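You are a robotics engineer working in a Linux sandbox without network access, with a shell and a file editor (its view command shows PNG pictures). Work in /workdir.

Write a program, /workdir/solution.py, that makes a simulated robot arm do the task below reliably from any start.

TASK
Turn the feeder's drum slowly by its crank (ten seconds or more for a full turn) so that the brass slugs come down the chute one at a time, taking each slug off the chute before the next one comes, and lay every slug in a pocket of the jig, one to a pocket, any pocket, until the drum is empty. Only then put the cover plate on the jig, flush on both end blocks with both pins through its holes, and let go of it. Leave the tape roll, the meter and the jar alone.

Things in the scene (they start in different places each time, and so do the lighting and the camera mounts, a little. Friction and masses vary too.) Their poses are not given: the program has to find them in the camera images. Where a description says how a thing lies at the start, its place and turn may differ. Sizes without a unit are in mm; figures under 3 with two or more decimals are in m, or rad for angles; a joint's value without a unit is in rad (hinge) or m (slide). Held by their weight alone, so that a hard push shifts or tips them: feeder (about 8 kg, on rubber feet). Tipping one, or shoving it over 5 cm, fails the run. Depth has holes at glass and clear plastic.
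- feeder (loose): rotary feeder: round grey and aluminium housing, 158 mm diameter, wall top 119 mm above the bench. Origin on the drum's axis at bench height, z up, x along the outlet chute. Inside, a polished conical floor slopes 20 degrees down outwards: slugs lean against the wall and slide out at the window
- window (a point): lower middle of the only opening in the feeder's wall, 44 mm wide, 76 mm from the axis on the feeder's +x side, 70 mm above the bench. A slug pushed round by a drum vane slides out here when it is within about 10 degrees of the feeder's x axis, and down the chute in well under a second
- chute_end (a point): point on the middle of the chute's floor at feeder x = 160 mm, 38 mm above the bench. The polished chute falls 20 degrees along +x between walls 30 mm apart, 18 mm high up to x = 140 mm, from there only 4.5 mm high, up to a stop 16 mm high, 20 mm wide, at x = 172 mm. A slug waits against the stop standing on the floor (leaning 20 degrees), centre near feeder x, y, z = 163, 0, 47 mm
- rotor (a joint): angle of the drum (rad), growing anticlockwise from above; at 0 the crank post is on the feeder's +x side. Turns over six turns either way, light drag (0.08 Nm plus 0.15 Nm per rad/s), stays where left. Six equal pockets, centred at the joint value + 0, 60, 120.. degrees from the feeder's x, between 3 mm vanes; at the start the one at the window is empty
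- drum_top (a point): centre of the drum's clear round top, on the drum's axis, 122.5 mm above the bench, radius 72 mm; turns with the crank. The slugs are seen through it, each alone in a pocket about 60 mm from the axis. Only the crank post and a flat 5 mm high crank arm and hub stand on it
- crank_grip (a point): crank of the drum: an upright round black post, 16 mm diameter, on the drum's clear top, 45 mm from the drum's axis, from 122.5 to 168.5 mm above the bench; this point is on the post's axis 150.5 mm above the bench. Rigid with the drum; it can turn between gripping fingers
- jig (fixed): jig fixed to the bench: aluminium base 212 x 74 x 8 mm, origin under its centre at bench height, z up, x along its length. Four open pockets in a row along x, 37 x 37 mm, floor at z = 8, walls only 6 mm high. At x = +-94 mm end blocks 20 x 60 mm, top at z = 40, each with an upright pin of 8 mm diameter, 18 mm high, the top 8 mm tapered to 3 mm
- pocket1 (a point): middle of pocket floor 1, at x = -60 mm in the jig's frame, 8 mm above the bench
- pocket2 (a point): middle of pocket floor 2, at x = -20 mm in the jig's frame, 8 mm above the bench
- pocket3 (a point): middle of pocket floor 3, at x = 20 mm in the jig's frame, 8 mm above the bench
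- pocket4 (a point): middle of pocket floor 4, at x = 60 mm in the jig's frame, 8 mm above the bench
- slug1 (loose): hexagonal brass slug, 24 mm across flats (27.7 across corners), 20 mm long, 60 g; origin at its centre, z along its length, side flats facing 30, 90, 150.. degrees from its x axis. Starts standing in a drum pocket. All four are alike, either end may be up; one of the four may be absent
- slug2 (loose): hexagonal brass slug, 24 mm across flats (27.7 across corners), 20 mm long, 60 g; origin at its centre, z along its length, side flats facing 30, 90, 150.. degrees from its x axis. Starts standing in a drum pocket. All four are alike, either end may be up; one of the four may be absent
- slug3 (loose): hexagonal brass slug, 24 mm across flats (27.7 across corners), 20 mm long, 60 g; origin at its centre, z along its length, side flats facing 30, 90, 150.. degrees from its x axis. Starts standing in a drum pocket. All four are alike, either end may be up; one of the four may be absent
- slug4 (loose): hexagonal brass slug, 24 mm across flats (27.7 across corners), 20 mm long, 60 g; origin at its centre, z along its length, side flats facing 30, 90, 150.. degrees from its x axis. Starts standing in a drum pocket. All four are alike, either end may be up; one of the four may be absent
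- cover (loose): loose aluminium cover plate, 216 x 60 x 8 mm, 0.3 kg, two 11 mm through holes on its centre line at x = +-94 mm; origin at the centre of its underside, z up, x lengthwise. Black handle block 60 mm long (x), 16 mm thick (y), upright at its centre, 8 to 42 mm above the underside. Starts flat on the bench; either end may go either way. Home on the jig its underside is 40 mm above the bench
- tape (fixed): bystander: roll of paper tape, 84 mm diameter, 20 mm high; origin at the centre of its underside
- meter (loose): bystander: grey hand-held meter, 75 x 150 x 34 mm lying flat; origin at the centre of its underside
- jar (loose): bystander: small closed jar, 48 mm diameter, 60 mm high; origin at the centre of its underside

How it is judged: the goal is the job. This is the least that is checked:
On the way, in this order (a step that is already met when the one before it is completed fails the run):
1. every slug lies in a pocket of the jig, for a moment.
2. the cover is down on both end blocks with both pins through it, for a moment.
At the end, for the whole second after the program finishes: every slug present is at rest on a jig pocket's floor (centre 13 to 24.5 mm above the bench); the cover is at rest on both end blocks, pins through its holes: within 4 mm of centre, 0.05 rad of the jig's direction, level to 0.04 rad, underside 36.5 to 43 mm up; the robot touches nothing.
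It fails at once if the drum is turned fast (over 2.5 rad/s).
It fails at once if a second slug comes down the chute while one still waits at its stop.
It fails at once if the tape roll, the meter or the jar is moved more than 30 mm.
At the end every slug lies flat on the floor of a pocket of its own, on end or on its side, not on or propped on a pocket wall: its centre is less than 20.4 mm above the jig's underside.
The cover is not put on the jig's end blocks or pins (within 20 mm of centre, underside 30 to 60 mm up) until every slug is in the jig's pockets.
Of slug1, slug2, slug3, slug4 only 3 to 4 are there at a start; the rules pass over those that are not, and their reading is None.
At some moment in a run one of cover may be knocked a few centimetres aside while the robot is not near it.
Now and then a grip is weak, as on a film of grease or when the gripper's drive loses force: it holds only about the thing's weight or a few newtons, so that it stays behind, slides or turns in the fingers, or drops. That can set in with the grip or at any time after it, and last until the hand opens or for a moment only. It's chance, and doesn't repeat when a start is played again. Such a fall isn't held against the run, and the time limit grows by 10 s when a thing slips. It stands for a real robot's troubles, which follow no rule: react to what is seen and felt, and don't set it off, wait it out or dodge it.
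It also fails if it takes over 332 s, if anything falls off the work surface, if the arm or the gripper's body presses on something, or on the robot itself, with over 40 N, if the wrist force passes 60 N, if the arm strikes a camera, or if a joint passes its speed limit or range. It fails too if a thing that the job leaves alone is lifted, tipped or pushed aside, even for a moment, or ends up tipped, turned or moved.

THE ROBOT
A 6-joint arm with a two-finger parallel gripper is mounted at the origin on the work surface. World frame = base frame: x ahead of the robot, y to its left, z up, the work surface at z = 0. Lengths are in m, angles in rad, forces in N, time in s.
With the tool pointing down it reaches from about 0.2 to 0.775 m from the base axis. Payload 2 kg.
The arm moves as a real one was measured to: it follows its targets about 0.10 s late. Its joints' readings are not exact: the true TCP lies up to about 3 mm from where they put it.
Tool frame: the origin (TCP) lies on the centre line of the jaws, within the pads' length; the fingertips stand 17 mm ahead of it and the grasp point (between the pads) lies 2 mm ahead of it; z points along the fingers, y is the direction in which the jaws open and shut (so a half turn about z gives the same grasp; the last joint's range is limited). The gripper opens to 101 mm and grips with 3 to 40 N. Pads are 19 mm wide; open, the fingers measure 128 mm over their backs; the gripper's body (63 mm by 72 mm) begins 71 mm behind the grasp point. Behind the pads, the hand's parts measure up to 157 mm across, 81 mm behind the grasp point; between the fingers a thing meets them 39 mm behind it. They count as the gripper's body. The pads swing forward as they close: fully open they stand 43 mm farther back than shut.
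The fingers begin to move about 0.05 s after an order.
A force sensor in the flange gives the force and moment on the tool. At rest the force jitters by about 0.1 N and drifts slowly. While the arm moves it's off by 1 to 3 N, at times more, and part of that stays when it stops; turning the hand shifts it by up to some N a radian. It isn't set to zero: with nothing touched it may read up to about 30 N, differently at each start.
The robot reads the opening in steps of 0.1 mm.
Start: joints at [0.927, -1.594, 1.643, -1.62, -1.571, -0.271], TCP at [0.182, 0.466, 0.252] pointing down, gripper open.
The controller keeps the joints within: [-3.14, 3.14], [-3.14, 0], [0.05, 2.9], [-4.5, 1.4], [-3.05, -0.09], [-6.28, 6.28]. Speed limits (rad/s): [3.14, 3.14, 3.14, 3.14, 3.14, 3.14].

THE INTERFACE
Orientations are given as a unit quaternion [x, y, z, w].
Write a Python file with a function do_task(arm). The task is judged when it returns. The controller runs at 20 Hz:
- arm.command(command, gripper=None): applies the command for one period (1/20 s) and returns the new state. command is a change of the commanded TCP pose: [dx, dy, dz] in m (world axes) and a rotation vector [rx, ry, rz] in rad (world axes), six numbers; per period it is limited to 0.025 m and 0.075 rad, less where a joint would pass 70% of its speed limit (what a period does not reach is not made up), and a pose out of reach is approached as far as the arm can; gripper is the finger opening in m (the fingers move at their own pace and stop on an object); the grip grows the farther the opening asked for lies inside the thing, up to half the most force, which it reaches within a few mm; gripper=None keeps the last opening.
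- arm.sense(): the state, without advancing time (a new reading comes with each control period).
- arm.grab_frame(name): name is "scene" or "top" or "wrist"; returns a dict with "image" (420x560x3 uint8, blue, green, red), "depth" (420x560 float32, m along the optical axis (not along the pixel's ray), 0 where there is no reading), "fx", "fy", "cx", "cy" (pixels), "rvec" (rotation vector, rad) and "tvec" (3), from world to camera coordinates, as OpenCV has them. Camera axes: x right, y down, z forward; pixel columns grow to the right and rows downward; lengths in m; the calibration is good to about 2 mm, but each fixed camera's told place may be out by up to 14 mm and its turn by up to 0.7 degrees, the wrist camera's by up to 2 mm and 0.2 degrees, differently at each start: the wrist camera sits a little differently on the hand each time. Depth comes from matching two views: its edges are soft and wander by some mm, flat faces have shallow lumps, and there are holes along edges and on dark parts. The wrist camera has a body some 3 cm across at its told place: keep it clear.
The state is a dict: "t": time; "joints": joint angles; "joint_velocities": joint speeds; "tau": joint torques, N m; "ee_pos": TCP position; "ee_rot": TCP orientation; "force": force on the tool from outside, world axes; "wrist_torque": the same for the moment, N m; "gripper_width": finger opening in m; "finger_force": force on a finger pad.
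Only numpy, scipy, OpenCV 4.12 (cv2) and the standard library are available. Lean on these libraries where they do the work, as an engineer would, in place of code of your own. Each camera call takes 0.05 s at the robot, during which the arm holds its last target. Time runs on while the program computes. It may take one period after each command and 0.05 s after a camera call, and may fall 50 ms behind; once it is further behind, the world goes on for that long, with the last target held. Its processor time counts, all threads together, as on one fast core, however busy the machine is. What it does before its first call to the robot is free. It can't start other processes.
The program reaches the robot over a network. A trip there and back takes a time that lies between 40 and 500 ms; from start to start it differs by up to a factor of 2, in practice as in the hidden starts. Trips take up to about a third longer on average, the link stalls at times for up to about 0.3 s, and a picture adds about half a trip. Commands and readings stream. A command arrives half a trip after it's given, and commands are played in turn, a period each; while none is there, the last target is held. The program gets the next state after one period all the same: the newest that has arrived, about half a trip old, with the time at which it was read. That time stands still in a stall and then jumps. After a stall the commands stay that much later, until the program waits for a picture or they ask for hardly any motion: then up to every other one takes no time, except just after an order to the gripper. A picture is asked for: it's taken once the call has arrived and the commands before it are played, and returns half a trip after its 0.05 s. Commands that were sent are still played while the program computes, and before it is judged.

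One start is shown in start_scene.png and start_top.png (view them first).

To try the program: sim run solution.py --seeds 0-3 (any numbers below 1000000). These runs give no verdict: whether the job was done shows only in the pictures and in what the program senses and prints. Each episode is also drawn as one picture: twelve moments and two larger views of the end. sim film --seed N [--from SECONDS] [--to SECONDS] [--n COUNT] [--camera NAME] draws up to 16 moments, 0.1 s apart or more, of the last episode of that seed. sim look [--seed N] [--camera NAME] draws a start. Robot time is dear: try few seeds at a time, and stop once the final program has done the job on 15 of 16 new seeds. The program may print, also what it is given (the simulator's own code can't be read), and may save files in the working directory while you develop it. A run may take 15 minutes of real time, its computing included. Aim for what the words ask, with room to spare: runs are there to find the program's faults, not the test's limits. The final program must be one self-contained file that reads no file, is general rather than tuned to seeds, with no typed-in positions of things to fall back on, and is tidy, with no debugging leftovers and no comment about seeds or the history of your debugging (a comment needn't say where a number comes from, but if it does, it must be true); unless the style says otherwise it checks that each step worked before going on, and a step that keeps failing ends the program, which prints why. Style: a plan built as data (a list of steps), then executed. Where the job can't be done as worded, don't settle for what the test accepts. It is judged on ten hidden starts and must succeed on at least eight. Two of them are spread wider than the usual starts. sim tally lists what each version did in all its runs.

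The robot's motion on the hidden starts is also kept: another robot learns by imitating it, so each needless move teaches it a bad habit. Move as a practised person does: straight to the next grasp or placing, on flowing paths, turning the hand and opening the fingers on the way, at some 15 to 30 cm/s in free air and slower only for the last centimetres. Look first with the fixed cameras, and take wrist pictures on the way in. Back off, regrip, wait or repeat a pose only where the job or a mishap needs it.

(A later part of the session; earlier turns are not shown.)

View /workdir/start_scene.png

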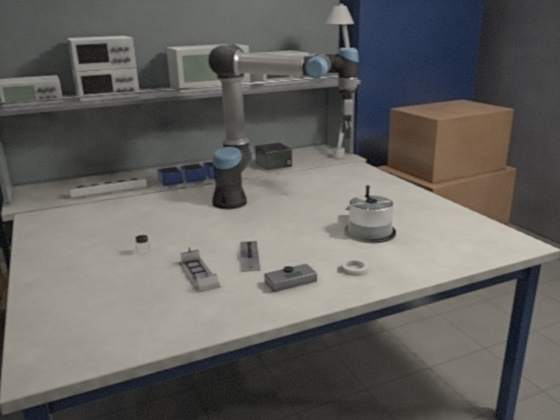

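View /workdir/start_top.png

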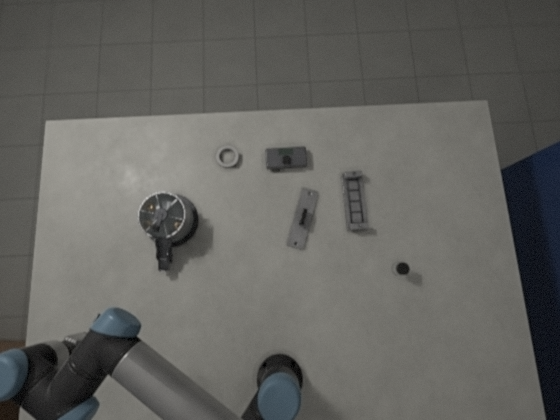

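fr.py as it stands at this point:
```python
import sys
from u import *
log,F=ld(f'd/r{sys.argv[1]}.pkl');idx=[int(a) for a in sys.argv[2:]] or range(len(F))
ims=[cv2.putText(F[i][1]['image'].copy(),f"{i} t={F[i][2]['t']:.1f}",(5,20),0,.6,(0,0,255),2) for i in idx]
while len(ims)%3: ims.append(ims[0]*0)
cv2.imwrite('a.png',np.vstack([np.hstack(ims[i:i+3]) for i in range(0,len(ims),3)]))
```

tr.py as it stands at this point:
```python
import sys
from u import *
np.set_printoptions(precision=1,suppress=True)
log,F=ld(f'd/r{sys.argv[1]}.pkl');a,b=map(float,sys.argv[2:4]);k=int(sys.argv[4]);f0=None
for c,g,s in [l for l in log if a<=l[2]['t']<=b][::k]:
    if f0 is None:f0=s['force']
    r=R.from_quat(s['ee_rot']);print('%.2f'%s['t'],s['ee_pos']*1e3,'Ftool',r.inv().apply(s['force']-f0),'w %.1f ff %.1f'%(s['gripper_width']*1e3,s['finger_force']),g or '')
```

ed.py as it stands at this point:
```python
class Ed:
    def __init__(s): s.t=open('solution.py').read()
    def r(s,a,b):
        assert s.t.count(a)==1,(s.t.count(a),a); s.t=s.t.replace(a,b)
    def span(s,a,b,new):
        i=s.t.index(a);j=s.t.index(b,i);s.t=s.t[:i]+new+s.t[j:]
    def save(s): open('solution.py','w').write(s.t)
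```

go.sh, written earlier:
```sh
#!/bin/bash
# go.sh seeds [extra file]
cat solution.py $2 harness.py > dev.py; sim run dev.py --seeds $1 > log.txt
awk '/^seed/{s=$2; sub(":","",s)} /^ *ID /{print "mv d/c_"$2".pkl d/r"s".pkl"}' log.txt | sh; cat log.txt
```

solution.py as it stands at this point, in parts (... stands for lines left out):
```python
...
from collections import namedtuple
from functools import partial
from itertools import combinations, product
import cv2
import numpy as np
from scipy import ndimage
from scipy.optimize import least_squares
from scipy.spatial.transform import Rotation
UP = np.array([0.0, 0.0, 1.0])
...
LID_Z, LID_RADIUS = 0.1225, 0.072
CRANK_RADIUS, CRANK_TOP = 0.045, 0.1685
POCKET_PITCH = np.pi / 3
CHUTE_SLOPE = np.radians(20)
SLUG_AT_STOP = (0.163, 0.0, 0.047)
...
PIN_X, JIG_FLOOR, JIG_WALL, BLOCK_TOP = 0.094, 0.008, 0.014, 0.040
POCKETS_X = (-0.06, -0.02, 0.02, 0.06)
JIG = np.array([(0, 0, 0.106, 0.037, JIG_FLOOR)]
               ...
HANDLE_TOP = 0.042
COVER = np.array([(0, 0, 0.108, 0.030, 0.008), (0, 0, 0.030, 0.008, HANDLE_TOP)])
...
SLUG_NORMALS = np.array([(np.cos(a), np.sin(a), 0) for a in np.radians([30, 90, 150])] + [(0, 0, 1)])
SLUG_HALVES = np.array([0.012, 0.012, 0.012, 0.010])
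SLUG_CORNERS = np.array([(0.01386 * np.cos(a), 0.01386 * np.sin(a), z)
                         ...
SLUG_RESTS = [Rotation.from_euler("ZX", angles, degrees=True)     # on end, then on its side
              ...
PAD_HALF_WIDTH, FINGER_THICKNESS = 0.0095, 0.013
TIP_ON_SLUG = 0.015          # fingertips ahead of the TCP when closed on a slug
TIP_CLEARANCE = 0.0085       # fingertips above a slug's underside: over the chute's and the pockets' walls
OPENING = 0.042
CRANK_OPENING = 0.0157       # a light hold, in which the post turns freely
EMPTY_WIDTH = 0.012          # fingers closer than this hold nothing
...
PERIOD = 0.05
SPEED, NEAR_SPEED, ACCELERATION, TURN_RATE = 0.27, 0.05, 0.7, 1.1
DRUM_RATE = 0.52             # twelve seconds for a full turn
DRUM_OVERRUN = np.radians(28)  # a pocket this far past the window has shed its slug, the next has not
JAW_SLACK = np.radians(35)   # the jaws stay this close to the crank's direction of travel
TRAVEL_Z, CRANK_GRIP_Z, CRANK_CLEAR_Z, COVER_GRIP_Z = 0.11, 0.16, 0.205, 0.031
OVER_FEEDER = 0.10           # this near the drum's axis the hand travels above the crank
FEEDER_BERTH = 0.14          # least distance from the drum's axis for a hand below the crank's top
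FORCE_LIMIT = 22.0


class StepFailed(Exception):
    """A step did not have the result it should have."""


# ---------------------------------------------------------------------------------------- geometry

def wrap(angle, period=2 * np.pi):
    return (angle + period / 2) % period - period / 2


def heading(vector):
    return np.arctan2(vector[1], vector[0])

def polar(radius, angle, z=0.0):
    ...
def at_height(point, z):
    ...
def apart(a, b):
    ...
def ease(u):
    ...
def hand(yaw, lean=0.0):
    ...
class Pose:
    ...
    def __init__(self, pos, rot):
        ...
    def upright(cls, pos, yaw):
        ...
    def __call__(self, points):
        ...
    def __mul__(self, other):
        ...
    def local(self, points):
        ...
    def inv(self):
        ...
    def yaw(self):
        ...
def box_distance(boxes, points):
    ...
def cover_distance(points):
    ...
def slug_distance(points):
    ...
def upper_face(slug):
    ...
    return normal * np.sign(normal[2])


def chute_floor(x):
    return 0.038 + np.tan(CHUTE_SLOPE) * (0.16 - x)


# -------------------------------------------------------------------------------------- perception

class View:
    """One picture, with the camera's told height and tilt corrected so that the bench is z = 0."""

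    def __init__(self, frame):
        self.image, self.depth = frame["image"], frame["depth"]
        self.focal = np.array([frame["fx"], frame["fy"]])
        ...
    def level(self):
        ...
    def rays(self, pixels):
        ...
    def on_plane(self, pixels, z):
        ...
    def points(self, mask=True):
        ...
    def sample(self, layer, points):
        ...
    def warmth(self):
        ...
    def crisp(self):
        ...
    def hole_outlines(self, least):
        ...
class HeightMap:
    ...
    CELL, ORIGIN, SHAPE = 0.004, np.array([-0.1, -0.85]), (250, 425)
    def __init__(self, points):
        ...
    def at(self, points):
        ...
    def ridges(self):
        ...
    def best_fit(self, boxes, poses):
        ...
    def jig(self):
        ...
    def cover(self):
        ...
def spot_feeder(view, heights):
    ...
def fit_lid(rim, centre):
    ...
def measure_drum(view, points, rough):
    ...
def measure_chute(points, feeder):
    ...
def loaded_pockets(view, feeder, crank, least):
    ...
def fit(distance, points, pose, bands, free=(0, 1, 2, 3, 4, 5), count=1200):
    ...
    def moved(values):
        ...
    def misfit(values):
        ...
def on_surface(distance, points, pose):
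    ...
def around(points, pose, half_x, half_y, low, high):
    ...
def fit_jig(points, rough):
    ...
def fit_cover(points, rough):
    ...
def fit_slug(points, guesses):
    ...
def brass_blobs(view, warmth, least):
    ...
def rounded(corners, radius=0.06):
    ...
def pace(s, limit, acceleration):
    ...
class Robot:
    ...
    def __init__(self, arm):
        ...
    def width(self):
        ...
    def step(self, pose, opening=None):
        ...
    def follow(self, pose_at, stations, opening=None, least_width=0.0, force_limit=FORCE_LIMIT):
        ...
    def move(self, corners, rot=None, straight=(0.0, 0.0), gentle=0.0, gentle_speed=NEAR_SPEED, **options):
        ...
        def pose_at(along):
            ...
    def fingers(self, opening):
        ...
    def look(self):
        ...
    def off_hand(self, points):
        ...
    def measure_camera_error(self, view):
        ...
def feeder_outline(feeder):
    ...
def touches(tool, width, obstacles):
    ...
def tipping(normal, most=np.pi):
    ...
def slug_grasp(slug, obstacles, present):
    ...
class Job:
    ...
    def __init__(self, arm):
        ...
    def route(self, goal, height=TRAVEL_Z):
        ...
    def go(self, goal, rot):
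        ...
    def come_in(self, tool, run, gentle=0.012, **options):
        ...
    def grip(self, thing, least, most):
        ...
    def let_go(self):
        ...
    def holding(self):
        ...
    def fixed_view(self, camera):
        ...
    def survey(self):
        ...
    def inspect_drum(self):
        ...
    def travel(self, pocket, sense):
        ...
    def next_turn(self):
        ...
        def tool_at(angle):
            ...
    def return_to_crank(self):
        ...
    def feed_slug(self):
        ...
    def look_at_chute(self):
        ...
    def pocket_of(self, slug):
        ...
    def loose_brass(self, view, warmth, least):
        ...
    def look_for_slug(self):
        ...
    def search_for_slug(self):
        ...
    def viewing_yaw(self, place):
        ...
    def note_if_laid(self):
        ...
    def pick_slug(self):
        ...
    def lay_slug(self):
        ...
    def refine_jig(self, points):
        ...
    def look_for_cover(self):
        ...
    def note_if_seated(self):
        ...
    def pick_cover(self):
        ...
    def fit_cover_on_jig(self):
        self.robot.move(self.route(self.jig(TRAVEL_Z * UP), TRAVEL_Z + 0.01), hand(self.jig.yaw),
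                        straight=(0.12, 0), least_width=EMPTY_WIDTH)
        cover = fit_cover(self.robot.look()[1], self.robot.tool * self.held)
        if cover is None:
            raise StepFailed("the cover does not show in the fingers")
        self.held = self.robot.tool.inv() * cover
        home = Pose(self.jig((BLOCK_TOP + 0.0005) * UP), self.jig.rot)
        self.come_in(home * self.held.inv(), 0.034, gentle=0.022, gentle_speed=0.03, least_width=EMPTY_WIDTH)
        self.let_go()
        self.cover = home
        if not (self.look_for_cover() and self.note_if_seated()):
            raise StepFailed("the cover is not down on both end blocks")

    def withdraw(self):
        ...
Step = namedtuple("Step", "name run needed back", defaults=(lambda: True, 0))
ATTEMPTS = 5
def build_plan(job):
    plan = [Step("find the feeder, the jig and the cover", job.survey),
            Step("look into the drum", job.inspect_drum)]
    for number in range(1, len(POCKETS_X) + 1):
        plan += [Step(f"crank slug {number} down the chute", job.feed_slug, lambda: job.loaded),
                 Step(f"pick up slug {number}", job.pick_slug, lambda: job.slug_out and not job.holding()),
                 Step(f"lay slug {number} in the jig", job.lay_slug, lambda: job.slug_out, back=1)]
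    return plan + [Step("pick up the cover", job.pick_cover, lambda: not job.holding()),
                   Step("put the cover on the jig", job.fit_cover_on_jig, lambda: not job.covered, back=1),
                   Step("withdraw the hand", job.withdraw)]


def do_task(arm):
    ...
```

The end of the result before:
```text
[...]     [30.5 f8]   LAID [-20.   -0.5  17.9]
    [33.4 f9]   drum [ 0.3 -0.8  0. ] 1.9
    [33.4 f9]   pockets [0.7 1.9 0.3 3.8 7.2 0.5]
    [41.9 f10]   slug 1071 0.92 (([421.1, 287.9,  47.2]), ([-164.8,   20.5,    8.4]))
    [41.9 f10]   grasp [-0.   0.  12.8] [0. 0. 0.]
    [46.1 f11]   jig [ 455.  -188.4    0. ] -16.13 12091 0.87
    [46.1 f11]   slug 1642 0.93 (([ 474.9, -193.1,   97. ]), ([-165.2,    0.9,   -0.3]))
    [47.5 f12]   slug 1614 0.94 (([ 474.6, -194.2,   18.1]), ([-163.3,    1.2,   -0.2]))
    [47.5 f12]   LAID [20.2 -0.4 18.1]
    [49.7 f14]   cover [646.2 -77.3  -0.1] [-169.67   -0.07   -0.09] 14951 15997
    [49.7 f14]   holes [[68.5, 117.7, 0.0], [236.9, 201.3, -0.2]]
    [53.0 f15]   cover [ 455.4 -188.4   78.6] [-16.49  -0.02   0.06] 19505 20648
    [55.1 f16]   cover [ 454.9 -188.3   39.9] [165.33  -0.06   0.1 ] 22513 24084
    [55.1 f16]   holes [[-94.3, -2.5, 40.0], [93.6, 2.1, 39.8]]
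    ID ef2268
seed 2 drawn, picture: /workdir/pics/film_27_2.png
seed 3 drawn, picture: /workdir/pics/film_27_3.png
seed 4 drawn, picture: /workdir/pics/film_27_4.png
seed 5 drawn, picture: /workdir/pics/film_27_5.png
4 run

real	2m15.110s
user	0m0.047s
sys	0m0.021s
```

```bash
cd /workdir; python3 fr.py 5 13 14 15 16 5 9; python3 tr.py 5 53.3 55 2; python3 tr.py 4 58.5 60 2
```

View /workdir/a.png

```text
53.33 [ 455.2 -188.   101.2] Ftool [0. 0. 0.] w 15.5 ff 18.6 
53.42 [ 455.1 -187.8   94.7] Ftool [ 0.3 -0.   1. ] w 15.5 ff 18.6 
53.52 [ 455.1 -187.9   91. ] Ftool [-0.4 -0.1 -0.6] w 15.5 ff 18.6 
53.62 [ 455.1 -187.9   88.1] Ftool [-0.4 -0.6 -1. ] w 15.5 ff 18.6 
53.73 [ 455.1 -187.9   84.9] Ftool [-0.1  0.2 -0. ] w 15.5 ff 18.6 
53.83 [ 455.1 -187.9   81.9] Ftool [-0.1 -0.1 -0.2] w 15.5 ff 18.6 
53.92 [ 455.1 -187.9   78.9] Ftool [-0.4  0.4 -0.6] w 15.5 ff 18.6 
54.00 [ 455.1 -187.9   76.6] Ftool [ 0.2  0.4 -0.1] w 15.5 ff 18.6 
54.00 [ 455.1 -187.9   76.6] Ftool [ 0.2  0.4 -0.1] w 15.5 ff 18.6 
54.00 [ 455.1 -187.9   76.6] Ftool [ 0.2  0.4 -0.1] w 15.5 ff 18.6 
54.33 [ 455.1 -187.9   72.1] Ftool [-0.2 -0.5 -1.1] w 15.5 ff 18.6 
54.42 [ 455.1 -187.9   71.8] Ftool [ 0.2 -0.3 -4.3] w 17.6 ff 0.0 
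54.52 [ 455.3 -188.    71.9] Ftool [-0.4 -0.5 -3.9] w 30.0 ff 0.0 
54.63 [ 455.3 -188.    71.9] Ftool [-0.2 -0.1 -3.8] w 41.8 ff 0.0 
58.51 [ 507.6 -279.9  105.6] Ftool [0. 0. 0.] w 15.5 ff 18.4 
58.61 [ 507.5 -280.2   98.4] Ftool [-0.   0.   1.7] w 15.5 ff 18.4 
58.71 [ 507.4 -280.2   93.2] Ftool [ 0.  -1.4  1. ] w 15.5 ff 18.4 
58.81 [ 507.4 -280.3   90. ] Ftool [-0.6 -1.   0.3] w 15.5 ff 18.4 
58.91 [ 507.5 -280.3   86.9] Ftool [-0.1 -0.4  1.2] w 15.5 ff 18.4 
59.01 [ 507.5 -280.3   84. ] Ftool [-0.8  0.5  1.3] w 15.5 ff 18.4 
59.09 [ 507.5 -280.3   81.5] Ftool [ 0.1 -0.6  1.6] w 15.5 ff 18.4 
59.21 [ 507.5 -280.3   78. ] Ftool [-0.5 -1.7  1.7] w 15.5 ff 18.4 
59.30 [ 507.5 -280.3   75.2] Ftool [-0.  -0.   1.1] w 15.5 ff 18.4 
59.39 [ 507.4 -280.3   72.9] Ftool [-0.4 -0.3  1.8] w 15.5 ff 18.4 0.042
59.51 [ 507.4 -280.3   72. ] Ftool [-0.1 -0.7 -1.2] w 17.6 ff 0.0 
59.61 [ 507.6 -280.4   72.1] Ftool [-0.2 -0.6 -1.1] w 30.0 ff 0.0 
59.71 [ 507.6 -280.5   72.2] Ftool [-0.2 -0.6 -1.1] w 41.5 ff 0.0 
59.97 [ 507.6 -280.5   72.2] Ftool [-0.  -0.7 -1.1] w 42.1 ff 0.0
```

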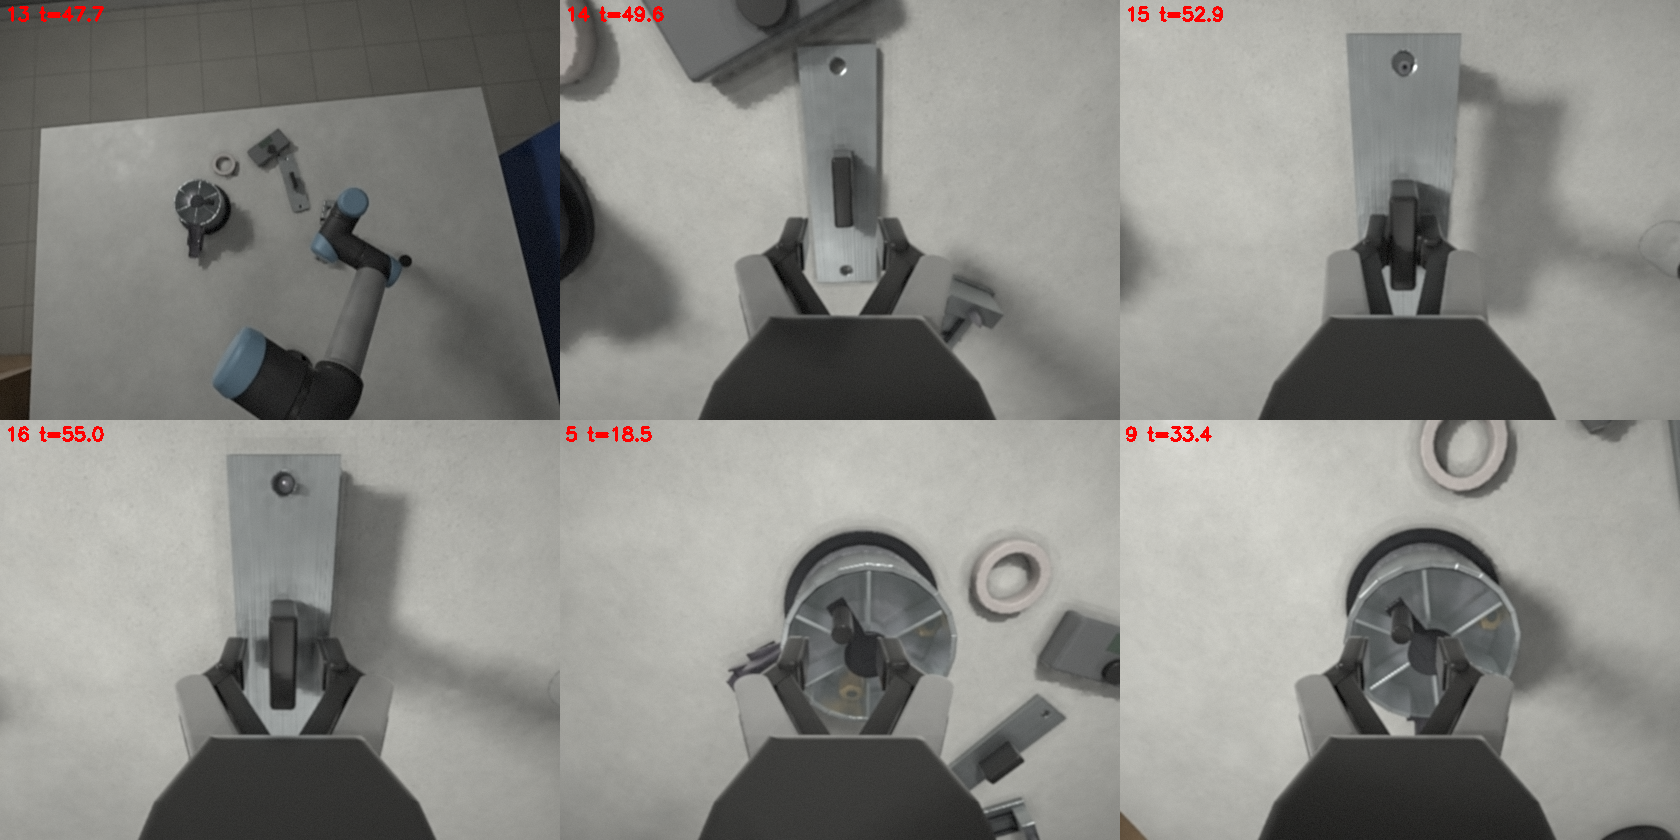

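```bash
cd /workdir; python3 - <<'E'
from ed import *
e=Ed()
e.span('''        self.held = self.robot.tool.inv() * cover
''','\n\n# ------------------------------------','''        # The flat pads square the handle; it can only slide between them and pitch.
        seen = self.robot.tool.inv() * cover
        self.held = Pose(seen.pos, hand(0, np.arcsin(seen.axes[0, 2])))
        home = Pose(self.jig((BLOCK_TOP + 0.0005) * UP), self.jig.rot)
        self.come_in(home * self.held.inv(), 0.034, gentle=0.022, gentle_speed=0.03, least_width=EMPTY_WIDTH)
        self.let_go()
        self.cover = home
        self.robot.move([self.jig((BLOCK_TOP + TRAVEL_Z) * UP)], hand(self.jig.yaw), straight=(0.04, 0))
        if not (self.look_for_cover() and self.note_if_seated()):
            raise StepFailed("the cover is not down on both end blocks")
''')
e.r(''', back=1),
                   Step("withdraw the hand", job.withdraw)]''',', back=1)]')
e.save()
E
cat > fault.py <<'E'

def FAULT(s,c,g):
    if not hasattr(s,'rng'):
        s.rng=np.random.default_rng(int(abs(s.frames[0][1]['tvec'][0])*1e7)+SALT); s.cnt=None; s.last=False
    if g==0.004:
        s.last=not s.last
        s.cnt=int(s.rng.choice([s.rng.integers(10,24),s.rng.integers(24,60),s.rng.integers(50,85)])) if s.last else None
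    elif g is not None and s.cnt is not None: s.cnt=None; s.last=False
    if s.cnt is not None:
        s.cnt-=1
        if s.cnt==0: print('INJECT',s.log[-1][2]['ee_pos'].round(3)); g=s.log[-1][2]['gripper_width']+0.004
        if s.cnt==-3: g=0.004; s.cnt=None
    return c,g
SALT=0
E
time bash go.sh 6-9 fault.py | grep -v -e pockets -e ' drum \[' -e ' jig \[' -e camera | sed 's/array//g'
```

```text
seed 6: stopped at 56.91 s: the force at the wrist passed 60 N (56.91 s, 1.38 s of it while the program computed)
  peaks (forces smoothed over 0.04 s; joint_speed as a share of its limit): {'wrist_N': 62.33, 'joint_speed': 0.55}
  printed:
    [0.3 f0] done: find the feeder, the jig and the cover
    [2.7 f1] done: look into the drum
    [10.3 f2]   slug 987 0.94 (([346.2, 325. ,  48.1]), ([-174.2,   21.6,    1.3]))
    [10.3 f2] done: crank slug 1 down the chute
    [10.3 f2]   grasp [ 0.  -0.  13.1] [0. 0. 0.]
    [11.6 f2] done: pick up slug 1
    [11.8 f2] INJECT [0.341 0.325 0.062]
    [12.8 f2] trying again to lay slug 1 in the jig: the load slipped out of the fingers
    [13.6 f3]   slug 1253 0.94 (([344.9, 329.2,  48. ]), ([-117.9,   10.4,   16.5]))
    [15.1 f4]   slug 963 0.97 (([346.2, 328.8,  48.1]), ([-175.4,   20.2,    0.6]))
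    [15.1 f4]   grasp [ 0.  -0.  13.5] [-0. 20. -0.]
    [16.5 f4] done: pick up slug 1
    [19.7 f5]   slug 1598 0.92 (([ 484.6, -203.7,   96.6]), ([-178. ,   -0.3,    1. ]))
    [21.3 f6]   slug 1732 0.93 (([ 481.2, -210.6,   18.2]), ([-120.7,   -0.7,    0.4]))
    [21.4 f6]   LAID [-59.9  -1.3  18.2]
    [21.4 f6] done: lay slug 1 in the jig
    [30.7 f8]   slug 957 0.94 (([344.3, 326.4,  47.3]), ([-148. ,   18.2,    9.5]))
    [30.8 f8] done: crank slug 2 down the chute
    [30.8 f8]   grasp [-0.   0.  13.4] [0. 0. 0.]
    [32.0 f8] done: pick up slug 2
    [32.5 f8] INJECT [0.332 0.325 0.081]
    [33.3 f8] trying again to lay slug 2 in the jig: the load slipped out of the fingers
    [34.0 f9]   slug 616 0.92 (([337.5, 152. ,  11.8]), ([159.6,  -1.6,  90. ]))
    [34.0 f9]   grasp [-0.   0.  11.5] [ 23. -16.  -6.]
    [35.6 f9] done: pick up slug 2
    [38.3 f10]   slug 1201 0.97 (([ 521.1, -212.3,   98.6]), ([174.3, -57.8,  91.6]))
    [39.8 f11]   slug 1458 0.96 (([ 522. , -208.7,   19.9]), ([177.2,   0. ,  91.2]))
    [39.8 f11]   LAID [-19.1   1.7  19.9]
    [39.8 f11] done: lay slug 2 in the jig
    [51.4 f13]   slug 970 0.95 (([345.8, 326.2,  47.9]), ([-163.3,   19.6,    3.9]))
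    [51.4 f13] done: crank slug 3 down the chute
    [51.4 f13]   grasp [ 0.  -0.  13.4] [-7.  0.  0.]
    [52.8 f13] done: pick up slug 3
    [56.0 f14]   slug 1620 0.94 (([ 561.5, -210.9,   96.3]), ([-175. ,   -0.1,   -0.3]))
    [56.5 f14] INJECT [ 0.561 -0.212  0.082]
    ID 7aa381
seed 7: stopped at 40.78 s: the force at the wrist passed 60 N (40.78 s, 1.21 s of it while the program computed)
  peaks (forces smoothed over 0.04 s; joint_speed as a share of its limit): {'wrist_N': 62.21, 'joint_speed': 0.46}
  printed:
    [0.3 f0] done: find the feeder, the jig and the cover
    [3.0 f1] done: look into the drum
    [10.2 f2]   slug 1022 0.92 (([404.4, 301.6,  47. ]), ([-165.6,   16.9,   10.7]))
    [10.2 f2] done: crank slug 1 down the chute
    [10.2 f2]   grasp [ 0.   0.  13.3] [0. 0. 0.]
    [11.7 f2] done: pick up slug 1
    [12.8 f2] trying again to lay slug 1 in the jig: the load slipped out of the fingers
    [13.5 f3]   slug 1057 0.94 (([403.9, 301. ,  47.3]), ([-165. ,   13.7,   12.8]))
    [14.7 f4]   slug 947 0.96 (([405.1, 301.1,  47.3]), ([-171.7,   17.5,    9.2]))
    [14.7 f4]   grasp [ 0.  -0.  13.5] [-0. 20. -0.]
    [16.1 f4] done: pick up slug 1
    [16.3 f4] INJECT [0.401 0.303 0.06 ]
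    [17.2 f4] trying again to lay slug 1 in the jig: the load slipped out of the fingers
    [17.8 f5]   slug 1179 0.96 (([403.9, 300.1,  47. ]), ([-163.1,   15.3,   13.6]))
    [19.1 f6]   slug 963 0.93 (([405. , 300.9,  47.3]), ([-171.6,   18.6,    9.2]))
    [19.2 f6]   grasp [ 0.  -0.  13.5] [-0. 21. -0.]
    [20.6 f6] done: pick up slug 1
    [24.2 f7]   slug 1602 0.9 (([ 437.6, -328.8,   96.1]), ([-115.4,   -0.7,    1.4]))
    [25.6 f8]   slug 1620 0.95 (([ 431.7, -329.9,   18.2]), ([-170.7,   -0.1,    1.2]))
    [25.6 f8]   LAID [-59.8  -0.5  18.2]
    [25.6 f8] done: lay slug 1 in the jig
    [35.3 f10]   slug 1018 0.94 (([404. , 299.9,  47. ]), ([-167. ,   18.2,   11.6]))
    [35.3 f10] done: crank slug 2 down the chute
    [35.3 f10]   grasp [ 0.   0.  13.2] [0. 0. 0.]
    [36.5 f10] done: pick up slug 2
    [39.9 f11]   slug 1721 0.91 (([ 472.7, -327.2,   96.4]), ([-148. ,   -0.2,    0.7]))
    [40.3 f11] INJECT [ 0.471 -0.33   0.096]
    ID ed3007
seed 8: stopped at 37.75 s: the force at the wrist passed 60 N (37.75 s, 1.38 s of it while the program computed)
  peaks (forces smoothed over 0.04 s; joint_speed as a share of its limit): {'wrist_N': 62.42, 'joint_speed': 0.54}
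  printed:
    [0.3 f0] done: find the feeder, the jig and the cover
    [2.6 f1] done: look into the drum
    [9.9 f2]   slug 946 0.94 (([339.6, 330. ,  46.9]), ([-132.4,   16.3,   11.1]))
    [9.9 f2] done: crank slug 1 down the chute
    [9.9 f2]   grasp [-0.  -0.  13.4] [0. 0. 0.]
    [11.3 f2] done: pick up slug 1
    [11.8 f2] INJECT [0.332 0.328 0.067]
    [12.8 f2] trying again to lay slug 1 in the jig: the load slipped out of the fingers
    [13.8 f3]   slug 914 0.94 (([345.9, 282.3,  11.8]), ([-161.5,    2.3,   89.6]))
    [15.3 f4]   slug 746 0.97 (([346.9, 283.2,  11.6]), ([-159.2,   -1.4,   91.2]))
    [15.3 f4]   grasp [-0.  -0.  11.1] [83.  0.  0.]
    [17.8 f4] done: pick up slug 1
    [21.1 f5]   slug 1763 0.93 (([ 351.4, -255. ,   98.3]), ([-87.2,  -1. ,  90.2]))
    [22.7 f6]   slug 1467 0.97 (([ 355.3, -253.6,   19.8]), ([-88.7,  -1.8,  89.9]))
    [22.7 f6]   LAID [-60.1   0.2  19.8]
    [22.7 f6] done: lay slug 1 in the jig
    [32.4 f8]   slug 964 0.95 (([339.9, 329.5,  47. ]), ([-135.3,   16.6,   10.4]))
    [32.5 f8] done: crank slug 2 down the chute
    [32.5 f8]   grasp [-0.   0.  13.4] [0. 0. 0.]
    [33.7 f8] done: pick up slug 2
    [36.9 f9]   slug 1742 0.9 (([ 396.3, -249.3,   96. ]), ([-143.7,    0.7,    0.3]))
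    [37.3 f9] INJECT [ 0.395 -0.252  0.102]
    ID 996454
seed 9: ran (102.87 s, 3.52 s of it while the program computed)
  peaks (forces smoothed over 0.04 s; joint_speed as a share of its limit): {'wrist_N': 13.99, 'joint_speed': 0.4}
  printed:
    [0.4 f0] done: find the feeder, the jig and the cover
    [2.3 f1] done: look into the drum
    [9.5 f2]   slug 851 0.95 (([320.8, 328.9,  48. ]), ([-131.2,   18.6,    9.1]))
    [9.5 f2] done: crank slug 1 down the chute
    [9.5 f2]   grasp [ 0.  -0.  13.3] [0. 0. 0.]
    [10.8 f2] done: pick up slug 1
    [11.3 f2] INJECT [0.306 0.318 0.095]
    [12.1 f2] trying again to lay slug 1 in the jig: the load slipped out of the fingers
    [13.0 f3]   slug 784 0.94 (([331.5, 259.1,  10.1]), ([-103.4,    0.7,    0.1]))
    [14.2 f4]   slug 800 0.95 (([331.8, 258.9,  10. ]), ([-103.4,   -0.1,    0.8]))
    [14.3 f4]   grasp [ 0.  -0.  13.3] [0. 0. 0.]
    [15.6 f4] done: pick up slug 1
    [19.0 f5]   slug 1529 0.92 (([ 389.2, -366.5,   96.6]), ([-100.5,   -0.9,    0.1]))
    [20.5 f6]   slug 1521 0.94 (([ 390.3, -371.5,   18.1]), ([-138.7,   -0.3,    1.8]))
    [20.5 f6]   LAID [-59.9  -0.2  18.1]
    [20.5 f6] done: lay slug 1 in the jig
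    [30.7 f8]   slug 831 0.94 (([317.7, 331. ,  47.3]), ([-122.3,   15.9,   12.2]))
    [30.7 f8] done: crank slug 2 down the chute
    [30.7 f8]   grasp [-0.   0.  13.2] [0. 0. 0.]
    [32.0 f8] done: pick up slug 2
    [32.9 f8] INJECT [0.312 0.241 0.11 ]
    [33.8 f8] trying again to lay slug 2 in the jig: the load slipped out of the fingers
    [34.5 f9]   slug 713 0.98 (([353.8, 154.8,  10.2]), ([-123.7,    0.2,    0.8]))
    [35.9 f10]   slug 739 0.95 (([354.7, 153.7,  10. ]), ([-113.3,    0.5,    1.4]))
    [35.9 f10]   grasp [ 0.  -0.  13.2] [0. 0. 0.]
    [37.4 f10] done: pick up slug 2
    [40.7 f11]   slug 1593 0.94 (([ 429.7, -379.6,   96.9]), ([-78.4,  -0.4,   0.6]))
    [42.4 f12]   slug 1531 0.94 (([ 429.5, -380.8,   18.1]), ([-141. ,   -0.4,    0.5]))
    [42.4 f12]   LAID [-19.6  -0.3  18.1]
    [42.4 f12] done: lay slug 2 in the jig
    [54.4 f14]   slug 837 0.95 (([317.9, 330.9,  47.5]), ([-121.5,   16.3,   11.5]))
    [54.4 f14] done: crank slug 3 down the chute
    [54.4 f14]   grasp [ 0.   0.  13.5] [0. 0. 0.]
    [55.7 f14] done: pick up slug 3
    [58.2 f14] INJECT [ 0.404 -0.123  0.11 ]
    [59.3 f14] trying again to lay slug 3 in the jig: the load slipped out of the fingers
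    [60.4 f15]   slug 574 0.89 (([ 480.5, -256.3,   13.4]), ([-118.1,  -13.3,    7.2]))
    [61.7 f16]   slug 716 0.96 (([ 482.2, -258.6,   12.1]), ([-88.3,   1.1,  91.8]))
    [61.7 f16]   grasp [ 0.  -0.  11.1] [-8.  0.  0.]
    [63.0 f16] done: pick up slug 3
    [64.6 f17]   slug 1751 0.94 (([ 468.9, -389. ,   98.6]), ([-93.8,  -0.3,  91. ]))
    [66.2 f18]   slug 1419 0.96 (([ 467.6, -389.8,   20.1]), ([-93.1,   0.9,  90.7]))
    [66.2 f18]   LAID [19.6 -0.1 20.1]
    [66.2 f18] done: lay slug 3 in the jig
    [76.4 f20]   slug 819 0.95 (([318.8, 329.5,  47.4]), ([-126. ,   16.3,   10.9]))
    [76.4 f20] done: crank slug 4 down the chute
    [76.4 f20]   grasp [ 0.   0.  13.2] [0. 0. 0.]
    [77.6 f20] done: pick up slug 4
    [79.7 f20] INJECT [ 0.411 -0.067  0.11 ]
    [80.5 f20] trying again to lay slug 4 in the jig: the load slipped out of the fingers
    [81.3 f21]   slug 671 0.97 (([ 463.4, -147.4,   10.1]), ([-138.4,    2.2,    1.8]))
    [82.4 f22]   slug 712 0.94 (([ 464.5, -147.7,   10. ]), ([-130.8,    0.7,    0.2]))
    [82.5 f22]   grasp [-0.  -0.  13.3] [0. 0. 0.]
    [83.8 f22] done: pick up slug 4
    [85.9 f23]   slug 1568 0.94 (([ 507.4, -398.3,   96.5]), ([-79.4,  -0.5,  -0.8]))
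    [87.6 f24]   slug 1468 0.95 (([ 506.9, -399.2,   18.1]), ([-140.2,   -0.5,    1.2]))
    [87.6 f24]   LAID [59.9 -0.3 18.1]
    [87.6 f24] done: lay slug 4 in the jig
    [90.4 f26]   cover [504.5 -29.8   0.1] [-161.3     0.01    0.02] 14697 15838
    [90.4 f26]   holes [[-107.7, 308.6, 0.0], [51.6, 408.5, 0.1]]
    [91.8 f26] done: pick up the cover
    [92.2 f26] INJECT [ 0.504 -0.03   0.053]
    [93.0 f26] trying again to put the cover on the jig: the load slipped out of the fingers
    [93.8 f27]   cover [499.8 -30.8   0. ] [-157.93    0.01   -0.02] 16033 17280
    [95.0 f28]   cover [500.9 -31.1   0. ] [-158.04    0.04    0.  ] 14862 15916
    [95.0 f28]   holes [[-107.9, 302.0, -0.0], [45.4, 410.9, 0.1]]
    [96.4 f28] done: pick up the cover
    [98.8 f29]   cover [ 449.  -383.7   78.8] [-14.21   0.22   0.05] 20110 21165
    [101.4 f30]   cover [ 448.1 -385.3   40.2] [166.72   0.    -0.15] 14409 15463
    [101.4 f30]   holes [[-94.5, -0.5, 40.2], [93.5, -0.1, 40.2]]
    [101.4 f30] done: put the cover on the jig
    ID e3e0ee
seed 6 drawn, picture: /workdir/pics/film_31_6.png
seed 7 drawn, picture: /workdir/pics/film_31_7.png
seed 8 drawn, picture: /workdir/pics/film_31_8.png
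seed 9 drawn, picture: /workdir/pics/film_31_9.png
4 run

real	3m1.482s
user	0m0.060s
sys	0m0.019s
```

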